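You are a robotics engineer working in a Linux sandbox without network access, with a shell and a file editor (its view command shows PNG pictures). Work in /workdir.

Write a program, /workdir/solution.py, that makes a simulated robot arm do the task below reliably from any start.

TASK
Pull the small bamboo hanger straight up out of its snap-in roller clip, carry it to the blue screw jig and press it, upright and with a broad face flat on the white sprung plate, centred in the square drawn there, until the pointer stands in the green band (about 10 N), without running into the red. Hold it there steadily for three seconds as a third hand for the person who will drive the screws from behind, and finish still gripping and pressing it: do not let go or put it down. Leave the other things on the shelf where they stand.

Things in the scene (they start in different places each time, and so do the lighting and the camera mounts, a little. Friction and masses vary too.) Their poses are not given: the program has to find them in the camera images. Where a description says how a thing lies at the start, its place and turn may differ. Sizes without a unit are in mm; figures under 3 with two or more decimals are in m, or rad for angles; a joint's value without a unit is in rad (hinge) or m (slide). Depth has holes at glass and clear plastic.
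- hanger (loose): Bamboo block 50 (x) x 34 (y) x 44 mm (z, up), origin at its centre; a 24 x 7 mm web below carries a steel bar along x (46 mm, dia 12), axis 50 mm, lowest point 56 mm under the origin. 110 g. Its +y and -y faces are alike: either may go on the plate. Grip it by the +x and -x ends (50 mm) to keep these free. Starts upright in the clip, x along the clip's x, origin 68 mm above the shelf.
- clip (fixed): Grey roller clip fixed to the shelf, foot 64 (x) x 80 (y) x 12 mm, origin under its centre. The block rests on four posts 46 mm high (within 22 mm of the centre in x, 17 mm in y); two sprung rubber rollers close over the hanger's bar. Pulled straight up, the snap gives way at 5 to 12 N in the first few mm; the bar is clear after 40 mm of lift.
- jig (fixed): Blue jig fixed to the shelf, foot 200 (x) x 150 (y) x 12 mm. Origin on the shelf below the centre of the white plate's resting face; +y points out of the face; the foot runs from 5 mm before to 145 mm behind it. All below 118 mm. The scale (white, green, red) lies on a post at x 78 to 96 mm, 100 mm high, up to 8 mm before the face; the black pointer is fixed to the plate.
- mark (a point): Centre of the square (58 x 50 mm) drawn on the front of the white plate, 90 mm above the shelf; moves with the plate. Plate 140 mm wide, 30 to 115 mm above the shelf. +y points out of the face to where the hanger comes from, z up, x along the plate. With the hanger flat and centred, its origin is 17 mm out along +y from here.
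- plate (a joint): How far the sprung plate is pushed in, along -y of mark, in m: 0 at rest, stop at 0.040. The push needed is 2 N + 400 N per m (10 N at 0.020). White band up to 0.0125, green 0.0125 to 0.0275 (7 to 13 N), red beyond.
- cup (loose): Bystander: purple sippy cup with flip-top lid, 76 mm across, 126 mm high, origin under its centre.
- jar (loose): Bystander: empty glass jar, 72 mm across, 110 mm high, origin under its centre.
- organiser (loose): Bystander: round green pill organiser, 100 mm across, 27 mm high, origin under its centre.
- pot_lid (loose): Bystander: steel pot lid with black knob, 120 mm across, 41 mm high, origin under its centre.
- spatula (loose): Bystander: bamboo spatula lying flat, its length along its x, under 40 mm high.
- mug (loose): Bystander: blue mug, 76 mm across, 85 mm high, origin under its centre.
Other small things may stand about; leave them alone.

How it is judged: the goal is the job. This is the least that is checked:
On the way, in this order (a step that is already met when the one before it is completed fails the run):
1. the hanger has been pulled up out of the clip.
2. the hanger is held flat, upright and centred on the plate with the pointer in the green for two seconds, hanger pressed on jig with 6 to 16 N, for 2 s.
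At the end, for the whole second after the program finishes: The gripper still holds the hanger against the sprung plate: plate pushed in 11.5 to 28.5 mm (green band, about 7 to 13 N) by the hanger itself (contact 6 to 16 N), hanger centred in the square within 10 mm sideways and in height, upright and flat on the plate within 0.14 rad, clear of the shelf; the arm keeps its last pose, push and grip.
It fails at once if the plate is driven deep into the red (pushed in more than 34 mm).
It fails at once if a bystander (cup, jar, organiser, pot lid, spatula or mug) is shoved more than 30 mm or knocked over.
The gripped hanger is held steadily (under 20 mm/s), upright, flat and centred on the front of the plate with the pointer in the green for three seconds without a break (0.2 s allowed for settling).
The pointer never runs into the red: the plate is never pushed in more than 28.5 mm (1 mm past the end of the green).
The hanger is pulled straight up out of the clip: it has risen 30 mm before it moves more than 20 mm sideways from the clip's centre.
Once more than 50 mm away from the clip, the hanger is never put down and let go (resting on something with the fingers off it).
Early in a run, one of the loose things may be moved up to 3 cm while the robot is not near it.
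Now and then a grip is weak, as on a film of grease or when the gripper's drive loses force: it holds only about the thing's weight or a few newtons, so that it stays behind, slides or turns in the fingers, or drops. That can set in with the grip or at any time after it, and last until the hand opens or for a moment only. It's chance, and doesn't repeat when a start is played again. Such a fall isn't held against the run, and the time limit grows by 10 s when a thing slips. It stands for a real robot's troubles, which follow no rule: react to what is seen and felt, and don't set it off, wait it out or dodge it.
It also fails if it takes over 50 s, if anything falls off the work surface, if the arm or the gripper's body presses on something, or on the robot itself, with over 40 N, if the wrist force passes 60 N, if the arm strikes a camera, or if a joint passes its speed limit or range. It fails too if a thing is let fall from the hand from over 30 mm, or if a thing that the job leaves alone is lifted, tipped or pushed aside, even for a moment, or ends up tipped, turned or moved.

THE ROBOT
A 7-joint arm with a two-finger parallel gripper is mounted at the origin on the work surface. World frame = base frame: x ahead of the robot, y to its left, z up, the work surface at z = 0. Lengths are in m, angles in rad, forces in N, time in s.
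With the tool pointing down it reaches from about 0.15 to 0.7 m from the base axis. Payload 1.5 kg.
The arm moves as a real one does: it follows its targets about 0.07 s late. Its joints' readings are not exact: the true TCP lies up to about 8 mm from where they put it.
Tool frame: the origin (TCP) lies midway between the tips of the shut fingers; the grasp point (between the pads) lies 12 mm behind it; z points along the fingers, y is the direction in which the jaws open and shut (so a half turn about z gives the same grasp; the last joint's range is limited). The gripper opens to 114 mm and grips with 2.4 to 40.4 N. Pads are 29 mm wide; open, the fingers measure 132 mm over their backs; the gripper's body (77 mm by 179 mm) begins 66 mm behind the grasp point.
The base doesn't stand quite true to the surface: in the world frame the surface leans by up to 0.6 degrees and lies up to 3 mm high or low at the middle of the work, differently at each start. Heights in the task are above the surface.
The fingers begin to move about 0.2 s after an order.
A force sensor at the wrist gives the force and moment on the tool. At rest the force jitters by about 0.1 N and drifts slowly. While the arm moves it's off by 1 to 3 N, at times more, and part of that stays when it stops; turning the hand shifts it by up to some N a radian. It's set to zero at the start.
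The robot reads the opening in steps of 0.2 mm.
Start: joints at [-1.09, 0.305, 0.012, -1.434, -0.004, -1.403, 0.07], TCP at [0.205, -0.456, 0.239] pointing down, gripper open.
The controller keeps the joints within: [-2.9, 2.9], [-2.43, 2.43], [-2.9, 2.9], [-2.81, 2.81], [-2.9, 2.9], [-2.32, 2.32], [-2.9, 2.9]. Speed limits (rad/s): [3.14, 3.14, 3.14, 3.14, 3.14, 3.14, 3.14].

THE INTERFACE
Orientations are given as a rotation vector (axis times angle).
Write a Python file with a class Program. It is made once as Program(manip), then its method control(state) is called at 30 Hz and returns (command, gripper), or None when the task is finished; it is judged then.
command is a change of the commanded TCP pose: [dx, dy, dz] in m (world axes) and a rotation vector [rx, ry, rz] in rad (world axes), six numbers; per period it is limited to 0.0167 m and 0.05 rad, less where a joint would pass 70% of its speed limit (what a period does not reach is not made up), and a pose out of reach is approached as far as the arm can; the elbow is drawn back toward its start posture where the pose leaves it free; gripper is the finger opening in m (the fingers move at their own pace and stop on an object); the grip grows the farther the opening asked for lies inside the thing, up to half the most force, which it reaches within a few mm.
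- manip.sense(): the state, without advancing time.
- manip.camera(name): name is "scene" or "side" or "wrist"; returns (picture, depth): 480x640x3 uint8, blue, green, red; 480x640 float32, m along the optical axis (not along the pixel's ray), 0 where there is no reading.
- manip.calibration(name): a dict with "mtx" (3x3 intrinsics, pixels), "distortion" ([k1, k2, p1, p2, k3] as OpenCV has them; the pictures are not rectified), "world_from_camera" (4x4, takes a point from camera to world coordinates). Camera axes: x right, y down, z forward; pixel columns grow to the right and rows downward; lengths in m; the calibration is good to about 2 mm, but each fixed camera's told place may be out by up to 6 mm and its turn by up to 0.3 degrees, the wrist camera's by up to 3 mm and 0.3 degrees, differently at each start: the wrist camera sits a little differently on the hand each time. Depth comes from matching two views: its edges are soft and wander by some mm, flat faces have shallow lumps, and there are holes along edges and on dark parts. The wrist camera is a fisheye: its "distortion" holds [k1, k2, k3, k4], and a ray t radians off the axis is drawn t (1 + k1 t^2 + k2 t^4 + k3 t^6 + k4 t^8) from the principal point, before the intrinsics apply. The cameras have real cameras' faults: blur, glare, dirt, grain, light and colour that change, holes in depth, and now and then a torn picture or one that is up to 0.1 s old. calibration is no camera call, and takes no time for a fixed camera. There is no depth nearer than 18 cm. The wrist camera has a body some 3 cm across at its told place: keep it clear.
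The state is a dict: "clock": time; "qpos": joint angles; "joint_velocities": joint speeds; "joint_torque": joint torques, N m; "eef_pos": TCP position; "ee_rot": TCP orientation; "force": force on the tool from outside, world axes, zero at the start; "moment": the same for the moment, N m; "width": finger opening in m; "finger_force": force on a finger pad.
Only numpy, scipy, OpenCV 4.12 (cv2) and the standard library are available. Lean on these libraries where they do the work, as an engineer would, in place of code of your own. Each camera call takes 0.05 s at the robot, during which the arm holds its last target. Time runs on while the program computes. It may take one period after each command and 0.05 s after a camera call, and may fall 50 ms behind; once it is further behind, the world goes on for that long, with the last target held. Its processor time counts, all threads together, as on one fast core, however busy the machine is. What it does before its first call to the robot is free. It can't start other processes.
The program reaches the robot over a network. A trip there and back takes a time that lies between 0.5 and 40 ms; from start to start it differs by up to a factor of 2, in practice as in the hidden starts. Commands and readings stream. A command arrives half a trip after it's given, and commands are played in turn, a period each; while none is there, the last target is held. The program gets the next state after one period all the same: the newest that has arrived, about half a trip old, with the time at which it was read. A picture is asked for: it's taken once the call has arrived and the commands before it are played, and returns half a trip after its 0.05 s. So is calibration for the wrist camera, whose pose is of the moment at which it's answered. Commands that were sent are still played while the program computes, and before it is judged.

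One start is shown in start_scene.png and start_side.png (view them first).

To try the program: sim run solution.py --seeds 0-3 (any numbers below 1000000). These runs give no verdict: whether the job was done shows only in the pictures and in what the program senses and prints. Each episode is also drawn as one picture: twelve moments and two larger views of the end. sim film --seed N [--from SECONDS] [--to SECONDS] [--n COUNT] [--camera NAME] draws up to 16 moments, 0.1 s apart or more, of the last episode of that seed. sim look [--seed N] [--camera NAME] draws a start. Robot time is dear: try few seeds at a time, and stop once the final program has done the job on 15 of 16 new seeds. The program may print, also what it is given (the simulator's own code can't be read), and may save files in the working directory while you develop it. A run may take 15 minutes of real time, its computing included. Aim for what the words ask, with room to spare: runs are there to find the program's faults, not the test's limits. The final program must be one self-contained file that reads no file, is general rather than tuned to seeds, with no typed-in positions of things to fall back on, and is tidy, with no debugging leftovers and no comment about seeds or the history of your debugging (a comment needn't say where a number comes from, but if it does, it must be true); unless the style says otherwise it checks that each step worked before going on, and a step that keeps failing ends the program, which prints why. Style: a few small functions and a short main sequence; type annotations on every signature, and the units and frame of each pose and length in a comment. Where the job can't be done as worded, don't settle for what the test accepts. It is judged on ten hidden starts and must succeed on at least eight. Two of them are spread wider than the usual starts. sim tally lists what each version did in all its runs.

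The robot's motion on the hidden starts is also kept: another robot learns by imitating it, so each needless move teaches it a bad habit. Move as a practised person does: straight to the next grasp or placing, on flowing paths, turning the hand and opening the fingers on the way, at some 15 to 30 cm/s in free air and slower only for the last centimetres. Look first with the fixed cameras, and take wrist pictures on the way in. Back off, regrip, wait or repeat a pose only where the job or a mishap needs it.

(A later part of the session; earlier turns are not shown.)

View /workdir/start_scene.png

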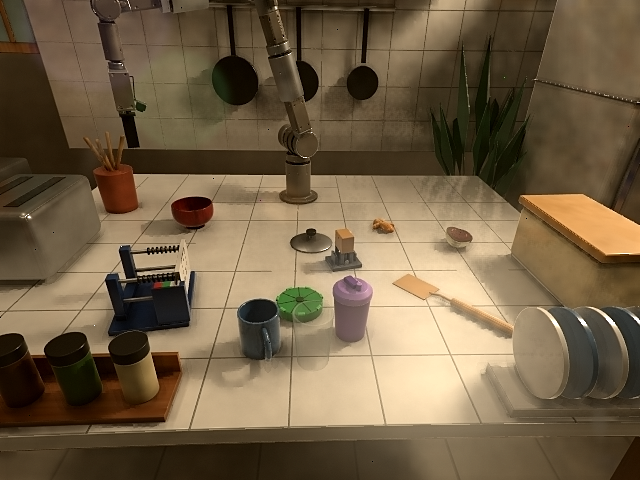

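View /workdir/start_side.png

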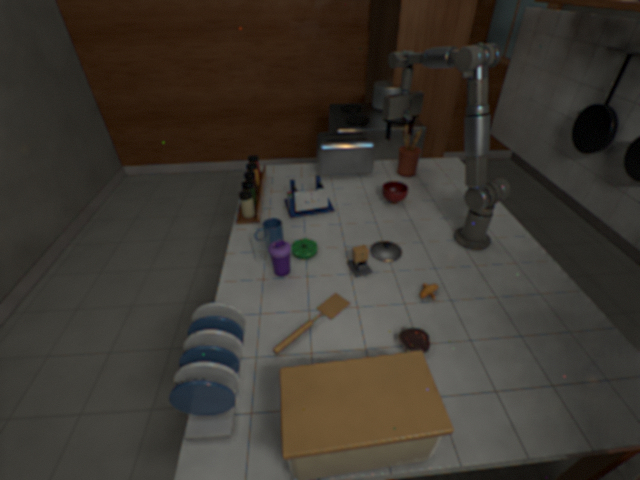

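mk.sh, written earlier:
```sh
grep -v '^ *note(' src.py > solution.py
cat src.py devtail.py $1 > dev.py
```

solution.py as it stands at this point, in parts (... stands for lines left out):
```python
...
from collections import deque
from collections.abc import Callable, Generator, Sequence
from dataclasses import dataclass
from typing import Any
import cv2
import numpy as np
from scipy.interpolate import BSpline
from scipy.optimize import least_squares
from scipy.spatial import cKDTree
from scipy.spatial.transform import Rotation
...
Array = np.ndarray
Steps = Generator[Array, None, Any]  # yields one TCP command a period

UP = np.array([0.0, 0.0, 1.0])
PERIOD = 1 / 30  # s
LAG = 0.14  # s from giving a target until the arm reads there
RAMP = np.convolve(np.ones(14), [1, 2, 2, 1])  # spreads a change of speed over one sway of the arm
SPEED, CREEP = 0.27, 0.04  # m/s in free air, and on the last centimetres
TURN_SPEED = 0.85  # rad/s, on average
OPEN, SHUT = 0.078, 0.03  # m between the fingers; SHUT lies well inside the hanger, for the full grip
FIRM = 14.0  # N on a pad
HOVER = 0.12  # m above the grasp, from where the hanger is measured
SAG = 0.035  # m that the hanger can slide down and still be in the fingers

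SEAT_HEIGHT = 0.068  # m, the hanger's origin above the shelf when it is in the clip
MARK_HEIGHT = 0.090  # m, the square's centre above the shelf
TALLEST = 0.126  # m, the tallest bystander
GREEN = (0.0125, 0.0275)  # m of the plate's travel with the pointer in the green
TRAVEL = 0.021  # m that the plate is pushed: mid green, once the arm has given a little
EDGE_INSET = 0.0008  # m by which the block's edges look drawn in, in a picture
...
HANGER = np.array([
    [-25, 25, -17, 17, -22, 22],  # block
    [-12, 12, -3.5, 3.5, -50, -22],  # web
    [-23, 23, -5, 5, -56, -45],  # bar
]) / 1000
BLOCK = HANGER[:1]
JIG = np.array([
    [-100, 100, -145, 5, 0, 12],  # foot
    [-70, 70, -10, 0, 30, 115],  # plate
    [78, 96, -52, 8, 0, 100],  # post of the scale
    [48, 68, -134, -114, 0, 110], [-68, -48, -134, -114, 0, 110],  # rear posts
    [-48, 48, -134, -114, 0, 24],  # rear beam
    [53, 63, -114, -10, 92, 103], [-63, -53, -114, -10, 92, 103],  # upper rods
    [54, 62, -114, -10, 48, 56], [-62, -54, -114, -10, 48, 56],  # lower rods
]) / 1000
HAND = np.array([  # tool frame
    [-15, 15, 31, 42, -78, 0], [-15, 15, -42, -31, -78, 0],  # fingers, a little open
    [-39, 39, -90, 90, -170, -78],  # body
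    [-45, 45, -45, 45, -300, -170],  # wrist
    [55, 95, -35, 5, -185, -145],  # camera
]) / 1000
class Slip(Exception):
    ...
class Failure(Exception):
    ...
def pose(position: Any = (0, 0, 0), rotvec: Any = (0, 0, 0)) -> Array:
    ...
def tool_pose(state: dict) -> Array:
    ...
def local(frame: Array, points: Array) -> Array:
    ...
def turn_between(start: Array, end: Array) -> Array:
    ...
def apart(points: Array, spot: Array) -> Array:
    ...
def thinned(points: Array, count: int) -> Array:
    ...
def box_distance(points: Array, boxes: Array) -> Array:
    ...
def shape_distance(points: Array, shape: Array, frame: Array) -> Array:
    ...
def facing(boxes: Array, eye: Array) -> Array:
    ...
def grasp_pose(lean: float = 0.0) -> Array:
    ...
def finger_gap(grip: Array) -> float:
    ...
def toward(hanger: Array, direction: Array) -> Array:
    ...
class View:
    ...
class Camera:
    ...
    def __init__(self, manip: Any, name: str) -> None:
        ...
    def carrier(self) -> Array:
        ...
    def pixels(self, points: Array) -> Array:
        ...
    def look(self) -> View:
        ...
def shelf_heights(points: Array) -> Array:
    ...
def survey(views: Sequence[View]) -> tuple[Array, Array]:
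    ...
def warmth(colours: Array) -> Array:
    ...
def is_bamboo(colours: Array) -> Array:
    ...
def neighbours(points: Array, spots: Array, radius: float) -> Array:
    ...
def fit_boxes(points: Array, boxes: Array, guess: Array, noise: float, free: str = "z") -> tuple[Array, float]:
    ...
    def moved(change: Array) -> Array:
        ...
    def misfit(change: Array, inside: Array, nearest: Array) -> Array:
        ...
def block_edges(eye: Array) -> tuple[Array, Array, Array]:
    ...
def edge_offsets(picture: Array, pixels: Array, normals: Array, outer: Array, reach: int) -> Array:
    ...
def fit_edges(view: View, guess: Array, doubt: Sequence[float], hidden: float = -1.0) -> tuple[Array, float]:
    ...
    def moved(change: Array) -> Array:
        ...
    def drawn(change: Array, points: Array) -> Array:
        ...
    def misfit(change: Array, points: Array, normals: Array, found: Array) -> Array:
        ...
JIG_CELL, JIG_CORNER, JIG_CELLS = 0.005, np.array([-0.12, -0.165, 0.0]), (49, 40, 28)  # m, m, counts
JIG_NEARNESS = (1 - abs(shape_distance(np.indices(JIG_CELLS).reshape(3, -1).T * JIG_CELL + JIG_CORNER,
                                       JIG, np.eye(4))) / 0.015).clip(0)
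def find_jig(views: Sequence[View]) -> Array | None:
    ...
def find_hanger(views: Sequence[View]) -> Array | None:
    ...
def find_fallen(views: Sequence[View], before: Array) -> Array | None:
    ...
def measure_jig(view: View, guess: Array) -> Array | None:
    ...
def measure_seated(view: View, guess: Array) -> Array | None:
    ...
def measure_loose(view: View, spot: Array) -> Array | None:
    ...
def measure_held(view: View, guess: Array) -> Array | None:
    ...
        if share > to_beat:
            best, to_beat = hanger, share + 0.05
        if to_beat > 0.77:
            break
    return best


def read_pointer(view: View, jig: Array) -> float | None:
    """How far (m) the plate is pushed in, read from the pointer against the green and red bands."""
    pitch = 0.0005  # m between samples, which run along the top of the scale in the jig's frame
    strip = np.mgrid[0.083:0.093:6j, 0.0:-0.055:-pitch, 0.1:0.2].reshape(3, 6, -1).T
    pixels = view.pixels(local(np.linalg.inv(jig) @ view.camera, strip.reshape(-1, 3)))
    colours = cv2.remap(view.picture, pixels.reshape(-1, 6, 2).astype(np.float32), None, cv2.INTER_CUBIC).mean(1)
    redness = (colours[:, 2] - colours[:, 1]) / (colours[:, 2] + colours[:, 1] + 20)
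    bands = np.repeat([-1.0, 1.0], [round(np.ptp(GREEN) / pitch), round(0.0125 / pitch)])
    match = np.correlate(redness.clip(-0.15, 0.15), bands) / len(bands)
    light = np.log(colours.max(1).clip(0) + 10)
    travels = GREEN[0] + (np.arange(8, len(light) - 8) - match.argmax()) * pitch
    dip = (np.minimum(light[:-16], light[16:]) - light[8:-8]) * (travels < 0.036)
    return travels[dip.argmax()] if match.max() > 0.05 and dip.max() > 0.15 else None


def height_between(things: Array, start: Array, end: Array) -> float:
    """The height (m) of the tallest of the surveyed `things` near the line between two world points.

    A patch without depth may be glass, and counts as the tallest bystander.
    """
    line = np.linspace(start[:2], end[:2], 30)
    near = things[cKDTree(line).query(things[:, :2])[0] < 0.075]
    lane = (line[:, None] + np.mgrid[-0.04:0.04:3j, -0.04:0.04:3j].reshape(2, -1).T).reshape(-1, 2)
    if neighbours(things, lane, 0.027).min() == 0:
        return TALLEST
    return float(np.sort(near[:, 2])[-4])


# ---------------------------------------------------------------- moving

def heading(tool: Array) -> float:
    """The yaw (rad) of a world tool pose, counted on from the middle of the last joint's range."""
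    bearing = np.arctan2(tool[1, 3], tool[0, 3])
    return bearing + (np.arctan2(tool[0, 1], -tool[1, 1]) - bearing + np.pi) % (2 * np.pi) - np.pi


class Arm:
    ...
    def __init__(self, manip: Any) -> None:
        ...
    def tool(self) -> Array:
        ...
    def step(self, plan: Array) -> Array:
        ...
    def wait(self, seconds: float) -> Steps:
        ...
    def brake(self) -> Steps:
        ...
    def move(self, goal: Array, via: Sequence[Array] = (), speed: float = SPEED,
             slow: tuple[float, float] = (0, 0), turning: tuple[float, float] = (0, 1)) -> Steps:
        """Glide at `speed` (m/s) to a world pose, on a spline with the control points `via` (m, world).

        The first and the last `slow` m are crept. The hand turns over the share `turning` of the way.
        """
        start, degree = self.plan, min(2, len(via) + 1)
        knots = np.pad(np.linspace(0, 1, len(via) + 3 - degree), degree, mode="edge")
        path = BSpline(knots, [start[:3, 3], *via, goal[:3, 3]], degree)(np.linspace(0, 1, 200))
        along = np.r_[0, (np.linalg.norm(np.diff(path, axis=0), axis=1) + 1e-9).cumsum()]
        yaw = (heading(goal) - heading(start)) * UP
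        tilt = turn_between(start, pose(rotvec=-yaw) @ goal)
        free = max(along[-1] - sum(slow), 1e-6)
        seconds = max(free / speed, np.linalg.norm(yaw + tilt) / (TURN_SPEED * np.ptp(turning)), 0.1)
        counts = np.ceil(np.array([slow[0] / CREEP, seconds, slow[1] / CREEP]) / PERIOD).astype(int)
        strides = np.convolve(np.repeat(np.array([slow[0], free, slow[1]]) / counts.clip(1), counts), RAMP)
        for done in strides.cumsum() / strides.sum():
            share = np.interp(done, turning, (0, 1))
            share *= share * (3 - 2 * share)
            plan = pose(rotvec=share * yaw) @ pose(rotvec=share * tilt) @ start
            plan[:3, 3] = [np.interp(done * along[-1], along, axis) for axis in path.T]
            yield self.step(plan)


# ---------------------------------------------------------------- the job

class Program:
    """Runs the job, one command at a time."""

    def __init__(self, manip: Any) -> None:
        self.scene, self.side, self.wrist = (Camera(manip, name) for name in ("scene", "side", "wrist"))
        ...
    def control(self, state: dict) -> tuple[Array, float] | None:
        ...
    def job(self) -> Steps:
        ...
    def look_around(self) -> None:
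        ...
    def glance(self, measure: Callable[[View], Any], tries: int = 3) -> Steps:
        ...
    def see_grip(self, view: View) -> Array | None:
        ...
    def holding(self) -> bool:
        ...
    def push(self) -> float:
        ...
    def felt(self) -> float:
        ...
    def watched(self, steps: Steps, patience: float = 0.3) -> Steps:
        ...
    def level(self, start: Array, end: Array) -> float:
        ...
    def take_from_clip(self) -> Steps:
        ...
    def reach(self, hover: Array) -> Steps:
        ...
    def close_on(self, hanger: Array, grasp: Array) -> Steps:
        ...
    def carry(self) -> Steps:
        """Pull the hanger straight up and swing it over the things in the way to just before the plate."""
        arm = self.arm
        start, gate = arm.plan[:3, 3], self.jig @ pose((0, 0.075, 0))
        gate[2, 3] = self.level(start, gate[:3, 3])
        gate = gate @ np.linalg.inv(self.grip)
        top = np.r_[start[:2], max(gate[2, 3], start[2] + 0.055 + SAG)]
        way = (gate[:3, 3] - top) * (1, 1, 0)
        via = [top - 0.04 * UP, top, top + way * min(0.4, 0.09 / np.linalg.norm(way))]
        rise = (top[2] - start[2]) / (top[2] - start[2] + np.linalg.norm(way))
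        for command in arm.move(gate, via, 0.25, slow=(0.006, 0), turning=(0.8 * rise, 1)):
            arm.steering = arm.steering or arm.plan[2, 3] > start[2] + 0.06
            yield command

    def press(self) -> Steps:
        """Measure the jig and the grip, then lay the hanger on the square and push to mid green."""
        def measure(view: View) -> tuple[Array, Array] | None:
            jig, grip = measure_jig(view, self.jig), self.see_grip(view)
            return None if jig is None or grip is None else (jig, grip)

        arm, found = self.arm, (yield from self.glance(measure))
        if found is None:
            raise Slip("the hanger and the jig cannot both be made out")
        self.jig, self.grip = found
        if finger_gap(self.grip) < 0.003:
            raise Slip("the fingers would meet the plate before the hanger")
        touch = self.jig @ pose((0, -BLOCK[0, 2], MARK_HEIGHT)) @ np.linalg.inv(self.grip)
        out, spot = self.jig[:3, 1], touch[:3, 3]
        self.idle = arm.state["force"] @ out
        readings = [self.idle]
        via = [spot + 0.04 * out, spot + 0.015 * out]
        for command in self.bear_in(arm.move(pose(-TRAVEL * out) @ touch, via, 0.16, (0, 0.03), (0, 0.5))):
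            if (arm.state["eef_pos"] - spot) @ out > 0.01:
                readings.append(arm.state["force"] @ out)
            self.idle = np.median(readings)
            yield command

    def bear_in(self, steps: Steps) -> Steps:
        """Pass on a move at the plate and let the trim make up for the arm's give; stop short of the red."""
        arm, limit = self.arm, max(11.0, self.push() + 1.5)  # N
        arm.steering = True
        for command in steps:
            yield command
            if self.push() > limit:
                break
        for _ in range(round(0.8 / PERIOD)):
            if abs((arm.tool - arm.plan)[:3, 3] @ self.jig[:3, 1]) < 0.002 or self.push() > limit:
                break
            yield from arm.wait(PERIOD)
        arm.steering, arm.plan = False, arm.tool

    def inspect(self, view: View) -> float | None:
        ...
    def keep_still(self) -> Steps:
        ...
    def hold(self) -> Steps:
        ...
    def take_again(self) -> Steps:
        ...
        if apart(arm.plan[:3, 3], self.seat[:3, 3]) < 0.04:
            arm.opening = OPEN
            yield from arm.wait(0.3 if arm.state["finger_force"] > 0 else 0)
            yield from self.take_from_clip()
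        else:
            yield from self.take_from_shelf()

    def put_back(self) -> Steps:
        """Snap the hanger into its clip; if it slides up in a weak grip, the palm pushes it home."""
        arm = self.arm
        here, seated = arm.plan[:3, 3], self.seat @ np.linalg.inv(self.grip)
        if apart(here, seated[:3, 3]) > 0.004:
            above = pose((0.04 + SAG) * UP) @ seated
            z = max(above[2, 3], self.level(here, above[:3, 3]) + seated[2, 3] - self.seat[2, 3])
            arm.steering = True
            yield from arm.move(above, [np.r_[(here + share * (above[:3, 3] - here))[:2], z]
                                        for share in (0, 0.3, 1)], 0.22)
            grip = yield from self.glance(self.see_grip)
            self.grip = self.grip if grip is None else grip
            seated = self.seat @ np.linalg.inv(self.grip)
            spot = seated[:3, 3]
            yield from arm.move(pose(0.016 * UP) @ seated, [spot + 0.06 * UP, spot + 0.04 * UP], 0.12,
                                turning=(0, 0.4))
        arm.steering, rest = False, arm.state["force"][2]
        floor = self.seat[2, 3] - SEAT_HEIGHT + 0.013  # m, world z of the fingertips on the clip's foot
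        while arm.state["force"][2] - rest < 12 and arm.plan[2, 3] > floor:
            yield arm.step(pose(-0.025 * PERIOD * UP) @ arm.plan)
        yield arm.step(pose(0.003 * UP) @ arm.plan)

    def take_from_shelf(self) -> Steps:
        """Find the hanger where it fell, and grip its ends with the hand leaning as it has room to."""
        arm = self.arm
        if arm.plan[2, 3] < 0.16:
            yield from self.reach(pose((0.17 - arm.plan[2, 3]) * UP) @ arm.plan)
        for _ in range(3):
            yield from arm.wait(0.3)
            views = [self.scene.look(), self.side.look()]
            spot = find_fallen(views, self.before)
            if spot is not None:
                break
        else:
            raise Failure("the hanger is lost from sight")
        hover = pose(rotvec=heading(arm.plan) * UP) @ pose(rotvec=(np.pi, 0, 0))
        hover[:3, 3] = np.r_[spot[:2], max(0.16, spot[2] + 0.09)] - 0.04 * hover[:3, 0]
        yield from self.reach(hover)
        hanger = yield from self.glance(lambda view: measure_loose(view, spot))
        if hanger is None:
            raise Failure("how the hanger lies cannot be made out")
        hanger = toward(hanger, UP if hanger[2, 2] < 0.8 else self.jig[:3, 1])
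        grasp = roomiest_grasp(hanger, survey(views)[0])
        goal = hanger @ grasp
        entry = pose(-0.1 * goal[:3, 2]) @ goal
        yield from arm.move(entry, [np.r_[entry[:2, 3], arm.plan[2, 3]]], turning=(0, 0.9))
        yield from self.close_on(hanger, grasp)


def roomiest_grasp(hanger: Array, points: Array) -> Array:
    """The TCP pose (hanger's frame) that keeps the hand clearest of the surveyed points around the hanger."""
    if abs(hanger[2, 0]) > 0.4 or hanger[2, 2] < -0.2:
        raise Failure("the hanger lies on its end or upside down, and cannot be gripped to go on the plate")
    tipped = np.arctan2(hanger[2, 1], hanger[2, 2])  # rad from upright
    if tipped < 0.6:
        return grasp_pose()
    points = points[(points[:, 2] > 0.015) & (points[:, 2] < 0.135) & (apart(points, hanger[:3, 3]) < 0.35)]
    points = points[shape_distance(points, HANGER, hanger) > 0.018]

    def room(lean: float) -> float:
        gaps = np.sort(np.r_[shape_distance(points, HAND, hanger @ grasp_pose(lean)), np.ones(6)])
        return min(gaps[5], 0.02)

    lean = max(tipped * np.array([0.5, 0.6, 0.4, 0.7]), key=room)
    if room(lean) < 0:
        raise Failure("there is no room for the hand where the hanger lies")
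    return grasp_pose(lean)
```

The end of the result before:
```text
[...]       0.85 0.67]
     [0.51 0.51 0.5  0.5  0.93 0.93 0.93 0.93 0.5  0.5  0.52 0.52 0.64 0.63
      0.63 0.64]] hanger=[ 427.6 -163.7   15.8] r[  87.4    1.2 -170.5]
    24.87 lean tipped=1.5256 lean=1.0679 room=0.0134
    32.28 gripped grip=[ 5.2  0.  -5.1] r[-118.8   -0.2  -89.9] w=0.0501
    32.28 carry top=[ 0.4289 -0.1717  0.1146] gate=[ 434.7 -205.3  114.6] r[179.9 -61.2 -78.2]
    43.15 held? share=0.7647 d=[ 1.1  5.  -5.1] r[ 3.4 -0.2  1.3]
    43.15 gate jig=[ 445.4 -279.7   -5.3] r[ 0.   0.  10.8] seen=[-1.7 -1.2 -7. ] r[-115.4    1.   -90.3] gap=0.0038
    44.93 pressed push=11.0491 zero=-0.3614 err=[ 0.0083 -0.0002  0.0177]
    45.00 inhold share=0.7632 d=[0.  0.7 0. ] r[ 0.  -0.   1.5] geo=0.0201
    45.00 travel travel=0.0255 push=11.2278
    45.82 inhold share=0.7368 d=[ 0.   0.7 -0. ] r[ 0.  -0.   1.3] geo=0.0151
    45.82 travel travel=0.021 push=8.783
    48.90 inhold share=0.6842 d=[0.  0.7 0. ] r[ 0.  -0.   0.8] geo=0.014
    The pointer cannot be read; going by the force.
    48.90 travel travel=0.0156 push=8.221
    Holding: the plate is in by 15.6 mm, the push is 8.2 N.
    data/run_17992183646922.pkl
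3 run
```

```bash
cd /workdir; python3 - <<'E'
s=open('src.py').read()
a=s.index("        free = max(along[-1]");b=s.index("# ---------------------------------------------------------------- the job")
s=s[:a]+'''        turned = np.interp(along / along[-1], turning, (0, 1))
        creeping = (along[1:] < slow[0]) | (along[1:] > along[-1] - slow[1])
        times = np.r_[0, np.maximum(np.diff(along) / np.where(creeping, CREEP, speed),
                                    np.diff(turned) * np.linalg.norm(yaw + tilt) / TURN_SPEED).cumsum()]
        ticks = np.linspace(0, times[-1], int(times[-1] / PERIOD) + 2)
        distances, shares = (np.convolve(np.diff(np.interp(ticks, times, progress)), RAMP).cumsum() / RAMP.sum()
                             for progress in (along, turned))
        for distance, share in zip(distances, shares):
            plan = pose(rotvec=share * yaw) @ pose(rotvec=share * tilt) @ start
            plan[:3, 3] = [np.interp(distance, along, axis) for axis in path.T]
            yield self.step(plan)


'''+s[b:]
s=s.replace("TURN_SPEED = 0.85  # rad/s, on average","TURN_SPEED = 1.15  # rad/s")
s=s.replace("max(11.0, self.push() + 1.5)","max(10.3, self.push() + 1.5)")
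a=s.index("        top = np.r_[start[:2], max(");b=s.index("    def press(")
s=s[:a]+'''        tipped = (arm.plan @ self.grip)[2, 2] < 0.8  # then it needs the height to turn clear of the jig
        top = np.r_[start[:2], max(gate[2, 3], start[2] + (0.16 if tipped else 0.055 + SAG))]
        way = (gate[:3, 3] - top) * (1, 1, 0)
        via = [top - 0.04 * UP, top, top + way * min(0.4, 0.09 / np.linalg.norm(way))]
        rise = (top[2] - start[2]) / (top[2] - start[2] + np.linalg.norm(gate[:3, 3] - top))
        note("carry", top=top, gate=gate)
        for command in arm.move(gate, via, 0.25, (0.006, 0), (rise, (1 + rise) / 2 if tipped else 1)):
            arm.steering = arm.steering or arm.plan[2, 3] > start[2] + 0.06
            yield command

'''+s[b:]
a=s.index("    def put_back(");b=s.index("        note(\"fallen\"")
s=s[:a]+'''    def put_back(self) -> Steps:
        """Snap the hanger into its clip; if it slides up in a weak grip, the palm pushes it home."""
        arm = self.arm
        if apart(arm.plan[:3, 3], (self.seat @ np.linalg.inv(self.grip))[:3, 3]) > 0.004:
            yield from self.carry_back()
        arm.steering, rest = False, arm.state["force"][2]
        tool = self.seat @ np.linalg.inv(self.grip)
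        for deeper in (0.006, 0.037):  # m below the grip's own height: enough for the fingers, for the palm
            goal = pose(-deeper * UP) @ tool
            if arm.tool[2, 3] < tool[2, 3] + 0.012 or arm.state["finger_force"] < FIRM:
                if (yield from self.glance(lambda view: is_seated(view, self.seat) or None, tries=1)):
                    break
            if room(self.things, goal) < 0.005:
                break
            while arm.state["force"][2] - rest < 12 and arm.plan[2, 3] > goal[2, 3]:
                yield arm.step(pose(-0.025 * PERIOD * UP) @ arm.plan)
            note("seated?", dz=arm.tool[2, 3] - tool[2, 3], f=arm.state["force"][2] - rest)
            if arm.state["force"][2] - rest > 12:
                yield arm.step(pose(0.004 * UP) @ arm.plan)
                break

    def carry_back(self) -> Steps:
        """Bring the hanger gently back over its clip, and lower it to just above the rollers."""
        arm = self.arm
        here, tool = arm.plan[:3, 3], self.seat @ np.linalg.inv(self.grip)
        above = pose((0.04 + SAG) * UP) @ tool
        z = max(above[2, 3], self.level(here, above[:3, 3]) + tool[2, 3] - self.seat[2, 3])
        arm.steering = True
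        yield from arm.move(above, [np.r_[(here + share * (above[:3, 3] - here))[:2], z]
                                    for share in (0.05, 0.3, 1)], 0.2)
        grip = yield from self.glance(self.see_grip)
        self.grip = self.grip if grip is None else grip
        note("putback", grip=self.grip)
        tool = self.seat @ np.linalg.inv(self.grip)
        via = [tool[:3, 3] + 0.055 * UP, tool[:3, 3] + 0.04 * UP]
        yield from arm.move(pose(0.018 * UP) @ tool, via, 0.1, turning=(0, 0.4))

    def take_from_shelf(self) -> Steps:
        """Find the hanger where it fell, and grip its ends with the hand leaning as it has room to."""
        arm = self.arm
        for _ in range(3):
            yield from arm.wait(0.4)
            views = [self.scene.look(), self.side.look()]
            spot = find_fallen(views, self.before)
            if spot is not None:
                break
            yield from self.reach(pose(0.06 * UP) @ arm.plan)
        else:
            raise Failure("the hanger is lost from sight")
'''+s[b:]
s=s.replace("        grasp = roomiest_grasp(hanger, survey(views)[0])\n","        grasp = self.roomiest_grasp(hanger, survey(views)[0])\n")
a=s.index("\ndef roomiest_grasp")
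s=s[:a]+'''    def roomiest_grasp(self, hanger: Array, points: Array) -> Array:
        """The grasp (hanger's frame) that clears the surveyed points at its world pose, and at the plate."""
        if abs(hanger[2, 0]) > 0.4 or hanger[2, 2] < -0.2:
            raise Failure("the hanger lies on its end or upside down, and cannot be gripped to go on the plate")
        if hanger[2, 2] > 0.8:
            return grasp_pose()
        points = points[(points[:, 2] > 0.015) & (points[:, 2] < 0.135) & (apart(points, hanger[:3, 3]) < 0.35)]
        points = points[shape_distance(points, HANGER, hanger) > 0.018]
        on_plate = self.jig @ pose((0, -BLOCK[0, 2], MARK_HEIGHT))

        def clearance(grasp: Array) -> float:
            return min(room(points, hanger @ grasp), room(self.things, on_plate @ grasp), 0.015)

        tipped = np.arctan2(hanger[2, 1], hanger[2, 2])  # rad from upright
        grasp = max((grasp_pose(share * tipped) for share in (0.5, 0.6, 0.4, 0.7, 0.8)), key=clearance)
        note("lean", tipped=tipped, grasp=grasp, room=clearance(grasp))
        if clearance(grasp) < 0:
            raise Failure("there is no room for the hand where the hanger lies")
        return grasp
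'''
s=s.replace('''def read_pointer(''','''def is_seated(view: View, seat: Array) -> bool:
    """Whether a wrist view shows the hanger down in its clip, at the world pose `seat`."""
    hanger, share = fit_edges(view, seat, (0.003, 0.001, 0.006, 0.01, 0.005, 0.03))
    note("is_seated", share=share, d=np.linalg.inv(seat) @ hanger)
    return share > 0.6 and hanger[2, 3] - seat[2, 3] < 0.004


def read_pointer(''')
s=s.replace('''# ---------------------------------------------------------------- moving
''','''def room(things: Array, tool: Array) -> float:
    """The gap (m) between the hand at a world pose and the surveyed `things`, a few strays aside."""
    near = things[(things[:, 2] > 0.015) & (apart(things, tool[:3, 3]) < 0.35)]
    return float(np.sort(np.r_[shape_distance(near, HAND, tool), np.ones(6)])[5])


# ---------------------------------------------------------------- moving
''')
s=s.replace("    return float(np.sort(near[:, 2])[-4])\n\n\n","    return float(np.sort(near[:, 2])[-4])\n\n\n")
open('src.py','w').write(s)
E
cat > emu.py <<'E'

_P2=Program
class Program(_P2):
    t0=None;done=False;o=None;tl=0;z=0
    def control(s,st):
        real=st['finger_force']
        if s.o is not None and st['width']>.046: st=dict(st,finger_force=20.)
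        r=super().control(st)
        if r is None: return r
        t=st['clock']
        if s.t0 is None and real>14:
            rng=np.random.default_rng(int(s.seat[0,3]*1e6));s.t0=t+rng.uniform(*_WHEN)
        if s.t0 and t>s.t0 and not s.done:
            s.z=s.z+1 if real<.05 else 0
            if r[1]!=SHUT or s.z>_Z: s.done=True;s.o=None;note('EMU end',z=s.z);return r
            if s.o is None: s.o=st['width']+_START;s.tl=t;note('EMU start')
            if t>s.tl+.3 and s.push()<1.5: s.tl=t;s.o+=(real-_F)/50e3;note('EMU',f=real) if abs(real-_F)>.5 else 0
            return r[0],s.o
        return r
E
(cat emu.py; echo "_WHEN=(1.2,1.3);_F=1.9;_START=0.00005;_Z=6") > e1.py; sh mk.sh e1.py; sim run dev.py --seeds 19-21 | grep -v -e drawn -e find_ -e measure_jig -e pointer.m
```

```text
seed 19: ran (44.38 s, 1.52 s of it while the program computed)
  peaks (forces smoothed over 0.04 s; joint_speed as a share of its limit): {'wrist_N': 15.57, 'joint_speed': 0.36}
  printed:
    0.07 coarse jig=[ 5.462e+02 -1.510e+02 -5.000e-01] r[ 0.   0.  -2.8] hanger=[477.5 276.6  68. ] r[  0.    0.  -27.7]
    4.08 seated share=0.8824 height=0.0907 rough=[476.8 273.6  66.3] r[  0.    0.  148.1]
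    4.08 hanger hanger=[476.7 276.4  66.3] r[ -0.   -0.  -28.8]
    5.70 gripped grip=[  4.7   0.  -16.7] r[-1.8e+02  1.0e-01 -9.0e+01] w=0.0499
    5.70 carry top=[0.4795 0.2816 0.1393] gate=[550.1 -71.4 102.6] r[179.9  -0.  -92.8]
    6.97 EMU start
    7.30 EMU f=20.1739
    7.63 EMU f=0.0
    7.77 EMU end z=7
    Starting over: the hanger has left the fingers.
    8.53 fallen spot=[ 0.3885 -0.1263  0.041 ]
    10.12 loose edge=0.8627 share=0.4766 all=[[0.71 0.71 0.86 0.86 0.22 0.52 0.54 0.35 0.8  0.8  0.81 0.81 0.49 0.51
      0.94 0.77]
     [0.41 0.41 0.48 0.48 0.27 0.42 0.42 0.34 0.34 0.34 0.38 0.38 0.48 0.51
      0.34 0.39]] hanger=[ 375.1 -124.3   34.5] r[-12.6   4.  -90.5]
    13.93 gripped grip=[  5.7   0.  -16.4] r[-179.9    0.   -89.9] w=0.0506
    13.93 carry top=[ 0.3772 -0.123   0.1067] gate=[550.2 -70.5 102.9] r[ 1.80e+02 -1.00e-01 -9.27e+01]
    16.36 held? share=0.6667 d=[  2.4   4.6 -15.1] r[12.1 -0.2  0.2]
    16.36 held? share=0.6275 d=[  2.6   7.  -23. ] r[12.4 -0.2  0.9]
    16.36 held? share=0.7255 d=[  2.6   7.  -23.3] r[12.3 -0.3  0.8]
    16.36 gate jig=[ 552.2 -146.6   -3.9] r[ 0.   0.  -2.1] seen=[-1.4 -2.6  6.8] r[-167.6    0.3  -90.7] gap=0.003
    18.41 pressed push=9.6518 zero=0.1416 err=[0.0187 0.0001 0.0047]
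    18.48 inhold share=0.4118 d=[-0.3 -0.4  0. ] r[-0.   0.  -7.1] geo=0.0201
    18.62 inhold share=0.4706 d=[-0.2  0.3  0. ] r[-0.   0.  -9.2] geo=0.0203
    18.77 inhold share=0.4118 d=[-0.3 -0.9  0. ] r[-0.   0.  -5.9] geo=0.0204
    Starting over: the hanger has given way in the fingers.
    22.57 held? share=0.7451 d=[ 0.2  0.3 -1.6] r[-0.9 -0.   1. ]
    22.57 putback grip=[-2.  -2.9  8.3] r[-168.6    0.6  -91.7]
    24.73 seated? dz=-0.003 f=-0.325
    24.79 is_seated share=0.5882 d=[-0.3 -0.6 -1.8] r[-0.1 -0.2 -0.1]
    25.31 seated? dz=-0.009 f=14.4062
    26.68 seated share=0.549 height=0.0933 rough=[470.1 269.1  66.9] r[  0.    0.  150.7]
    26.68 hanger hanger=[474.7 275.7  66.9] r[ -0.    0.  -28.7]
    28.25 gripped grip=[  6.3   0.  -16.3] r[180.  -0. -90.] w=0.0501
    28.25 carry top=[0.4776 0.2809 0.1399] gate=[555.1 -65.4 103.6] r[-180.     0.   -92.1]
    30.75 held? share=0.7059 d=[2.3 1.4 1. ] r[-1.4  0.1 -0.6]
    30.75 held? share=0.6078 d=[ 2.1 -0.2 -1.7] r[ 7.6  0.1 -1. ]
    30.75 held? share=0.6471 d=[ 2.1 -0.3 -1.6] r[ 7.6  0.2 -1.1]
    30.75 held? share=0.7059 d=[2.2 1.6 0.7] r[-1.4  0.1 -0.5]
    30.75 held? share=0.6667 d=[ 2.2  0.2 -2.2] r[ 6.7  0.2 -1. ]
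    30.75 held? share=0.5667 d=[ 2.1 -5.9 -0.1] r[14.   0.3 -0.9]
    30.75 held? share=0.7255 d=[2.3 1.6 0.8] r[-1.3  0.  -0.7]
    30.75 held? share=0.5294 d=[ 1.2 -3.7 16.2] r[ 0.8 -0.1 -0.3]
    30.75 held? share=0.4667 d=[ 2.1 -3.6  0.3] r[20.2  0.3 -0.7]
    30.75 held? share=0.4314 d=[ 2.2 -4.1 -0.1] r[-13.4  -0.2  -0.6]
    30.75 gate jig=[ 551.9 -146.2   -4. ] r[ 0.   0.  -2.1] seen=[  4.9  -2.3 -17.3] r[ 1.786e+02 -1.000e-01 -8.940e+01] gap=0.0067
    33.12 pressed push=9.577 zero=0.069 err=[ 0.0191 -0.0009 -0.0004]
    33.18 inhold share=0.5882 d=[-0.1 -3.6 -0. ] r[-0.   0.  -1.3] geo=0.0196
    33.33 inhold share=0.6471 d=[ 0.1 -4.8 -0. ] r[-0.  -0.  -0.1] geo=0.0196
    33.48 inhold share=0.6471 d=[ 0.1 -4.7 -0. ] r[-0.  -0.  -0.2] geo=0.0196
    Starting over: the hanger has given way in the fingers.
    37.27 held? share=0.5686 d=[-0.1 -2.1  4.5] r[ 1.7 -0.  -1.3]
    37.27 held? share=0.5686 d=[ 0.1 -0.9  1.3] r[ 1.2  0.  -1.1]
    37.27 held? share=0.6078 d=[ 0.2 -0.  -1.8] r[ 0.8  0.1 -1.4]
    37.27 held? share=0.5882 d=[-0.  -2.2  4.6] r[ 1.8 -0.2 -1.3]
    37.27 held? share=0.451 d=[-0.3 -4.4 -4.5] r[17.5  0.4 -2.9]
    37.27 held? share=0.549 d=[-0.2 -4.9 -3.3] r[18.   0.9 -2.8]
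    37.27 held? share=0.549 d=[-0.1 -5.6 -3.2] r[-11.9  -0.4  -1.8]
    37.27 held? share=0.5098 d=[-0.3 -5.2 13.4] r[ 2.9 -0.  -3.5]
    37.27 held? share=0.5667 d=[-0.4 -8.6 -1.9] r[12.1  0.6 -1.6]
    37.27 held? share=0.549 d=[ 0.7 -2.1 -2.6] r[-33.7  -2.6  -4.4]
    37.27 putback grip=[  6.8  -2.2 -21.8] r[-1.797e+02 -1.000e-01 -8.810e+01]
    39.44 seated? dz=0.0055 f=14.1807
    40.84 seated share=0.3922 height=0.0921 rough=[471.4 266.   67. ] r[  0.    0.  154.3]
    41.62 fallen spot=[0.4906 0.2752 0.0806]
    42.54 loose edge=0.6667 share=0.4471 all=[[0.3  0.3  0.31 0.31 0.44 0.52 0.65 0.65 0.67 0.67 0.67 0.71 0.67 0.67
      0.67 0.6 ]
     [0.33 0.33 0.33 0.33 0.38 0.35 0.41 0.41 0.45 0.45 0.36 0.36 0.42 0.42
      0.42 0.42]] hanger=[476.8 271.5  88.9] r[-179.1    6.4  -29.3]
    Stopped: the hanger lies on its end or upside down, and cannot be gripped to go on the plate.
    data/run_17992185720245.pkl
seed 20: ran (11.92 s, 0.87 s of it while the program computed)
  peaks (forces smoothed over 0.04 s; joint_speed as a share of its limit): {'wrist_N': 5.25, 'joint_speed': 0.29}
  printed:
    0.07 coarse jig=[ 5.727e+02 -1.408e+02 -4.000e-01] r[  0.    0.  -10.2] hanger=[536.4  98.4  67.6] r[ 0.   0.  -7.5]
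    3.52 seated share=0.7451 height=0.0908 rough=[536.2 104.   67.1] r[0.  0.  1.5]
    3.52 hanger hanger=[535.7 105.3  67.1] r[-0.   0.   1.7]
    5.12 gripped grip=[  3.1   0.  -16.3] r[180.    0.  -90.1] w=0.0499
    5.12 carry top=[0.5356 0.1113 0.1401] gate=[586.6 -63.9 103.8] r[ 180.     0.  -100.3]
    6.39 EMU start
    6.72 EMU f=20.1739
    6.92 held? share=0.902 d=[ 0.6 -0.1  0.9] r[-1.7  0.1  0.4]
    6.92 gate jig=[ 575.2 -131.8    0.8] r[ 0.   0.  -9.6] seen=[  3.3  -0.6 -17.2] r[178.2  -0.  -90.5] gap=0.0049
    7.03 EMU f=0.0
    7.23 EMU end z=7
    Starting over: the hanger has left the fingers.
    8.80 fallen spot=[ 0.6029 -0.1111  0.0323]
    9.98 loose edge=0.6667 share=0.255 all=[[0.57 0.57 0.61 0.63 0.67 0.55 0.67 0.6  0.3  0.27 0.57 0.59 0.57 0.56
      0.52 0.67]
     [0.08 0.08 0.08 0.08 0.24 0.12 0.26 0.22 0.08 0.08 0.12 0.08 0.06 0.07
      0.09 0.18]] hanger=[ 596.2 -107.6   34.1] r[ 82.    1.9 170.2]
    9.98 lean tipped=1.4304 grasp=[  0.    3.7 -14.3] r[180.  -32.8 -90. ] room=-0.0017
    Stopped: there is no room for the hand where the hanger lies.
    data/run_17992185174634.pkl
seed 21: ran (30.6 s, 2.04 s of it while the program computed)
  peaks (forces smoothed over 0.04 s; joint_speed as a share of its limit): {'wrist_N': 8.88, 'joint_speed': 0.35}
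  printed:
    0.15 coarse jig=[ 6.547e+02 -2.541e+02  3.000e-01] r[0.  0.  8.3] hanger=[442.5 308.4  67. ] r[  0.   0. -28.]
    4.24 seated share=0.5098 height=0.0912 rough=[437.1 308.7  68.7] r[  0.    0.  147.4]
    4.24 hanger hanger=[439.4 309.6  68.7] r[ -0.    0.  -25.1]
    5.81 gripped grip=[  7.9   0.  -16.5] r[179.8  -0.  -89.5] w=0.0503
    5.81 carry top=[0.4419 0.3151 0.1417] gate=[ 642.7 -172.1  105.2] r[-180.     0.2  -81.2]
    7.08 EMU start
    7.41 EMU f=20.0145
    8.04 EMU f=1.3512
    8.97 held? share=0.8824 d=[ 0.5 -0.  -0.2] r[-1.6  0.2 -1.5]
    8.97 gate jig=[ 6.575e+02 -2.487e+02 -3.000e-01] r[0.  0.  8.7] seen=[  7.9  -0.5 -16.4] r[178.2  -0.2 -88. ] gap=0.0096
    10.08 EMU f=0.0
    11.12 pressed push=6.4631 zero=0.5129 err=[ 0.0191 -0.0016 -0.0007]
    11.18 inhold share=0.5882 d=[-1.6  8.4  0. ] r[-0.   0.  -7.1] geo=0.0194
    11.32 inhold share=0.5556 d=[-2.   8.1  0. ] r[ 0.   0.  -8.1] geo=0.0195
    11.45 inhold share=0.5294 d=[-3.2  8.3  0. ] r[-0.   0.  -8.3] geo=0.0195
    Starting over: the hanger has given way in the fingers.
    12.10 EMU f=1.0937
    12.43 EMU f=0.0
    12.57 EMU end z=7
    Starting over: the hanger has left the fingers.
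    13.47 fallen spot=[ 0.6525 -0.1346  0.0314]
    14.81 loose edge=0.8571 share=0.8986 all=[[0.68 0.75 0.43 0.48 0.86 0.71 0.83 0.83 0.75 0.75 0.46 0.46 0.77 0.81
      0.75 0.75]
     [0.5  0.5  0.53 0.53 0.9  0.89 0.88 0.84 0.51 0.51 0.52 0.52 0.65 0.62
      0.62 0.59]] hanger=[ 643.4 -128.1   15.8] r[ 79.1   0.5 175.1]
    14.81 lean tipped=1.3809 grasp=[  0.    2.7 -13.1] r[180.  -39.6 -90. ] room=0.015
    19.91 gripped grip=[ 9.5  0.  -7.3] r[-140.6   -0.3  -90.2] w=0.0508
    19.91 carry top=[ 0.6423 -0.1414  0.1759] gate=[ 645.8 -171.8  110. ] r[-179.6  -39.4  -81.5]
    Starting over: the grip has lost its force.
    21.01 fallen spot=[ 0.6585 -0.1314  0.0327]
    22.45 loose edge=0.8824 share=0.9238 all=[[0.75 0.76 0.27 0.75 0.84 0.86 0.71 0.88 0.75 0.71 0.65 0.78 0.76 0.6
      0.67 0.58]
     [0.59 0.59 0.53 0.6  0.92 0.92 0.92 0.92 0.6  0.6  0.6  0.6  0.62 0.63
      0.63 0.63]] hanger=[ 647.2 -120.6   17.1] r[ 91.1  -1.3 173.9]
    22.45 lean tipped=1.5892 grasp=[  0.    3.2 -13.7] r[180.  -36.4 -90. ] room=0.0031
    25.86 gripped grip=[11.  0. -8.] r[-1.437e+02 -1.000e-01 -8.990e+01] w=0.0499
    25.86 carry top=[ 0.6458 -0.1342  0.1805] gate=[ 645.5 -170.4  108.7] r[-180.   -36.3  -81.2]
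    Starting over: the grip has lost its force.
    27.02 fallen spot=[ 0.6548 -0.1306  0.0328]
    28.70 loose edge=0.8824 share=0.9299 all=[[0.4  0.44 0.65 0.65 0.84 0.84 0.88 0.86 0.35 0.32 0.65 0.65 0.7  0.71
      0.7  0.81]
     [0.51 0.51 0.56 0.56 0.93 0.93 0.93 0.93 0.52 0.52 0.54 0.54 0.64 0.63
      0.64 0.55]] hanger=[ 640.6 -121.5   14.4] r[ 92.   -0.3 177.8]
    28.70 lean tipped=1.6066 grasp=[  0.    1.6 -11.8] r[180. -46. -90.] room=-0.0032
    Stopped: there is no room for the hand where the hanger lies.
    data/run_17992185666249.pkl
3 run
```

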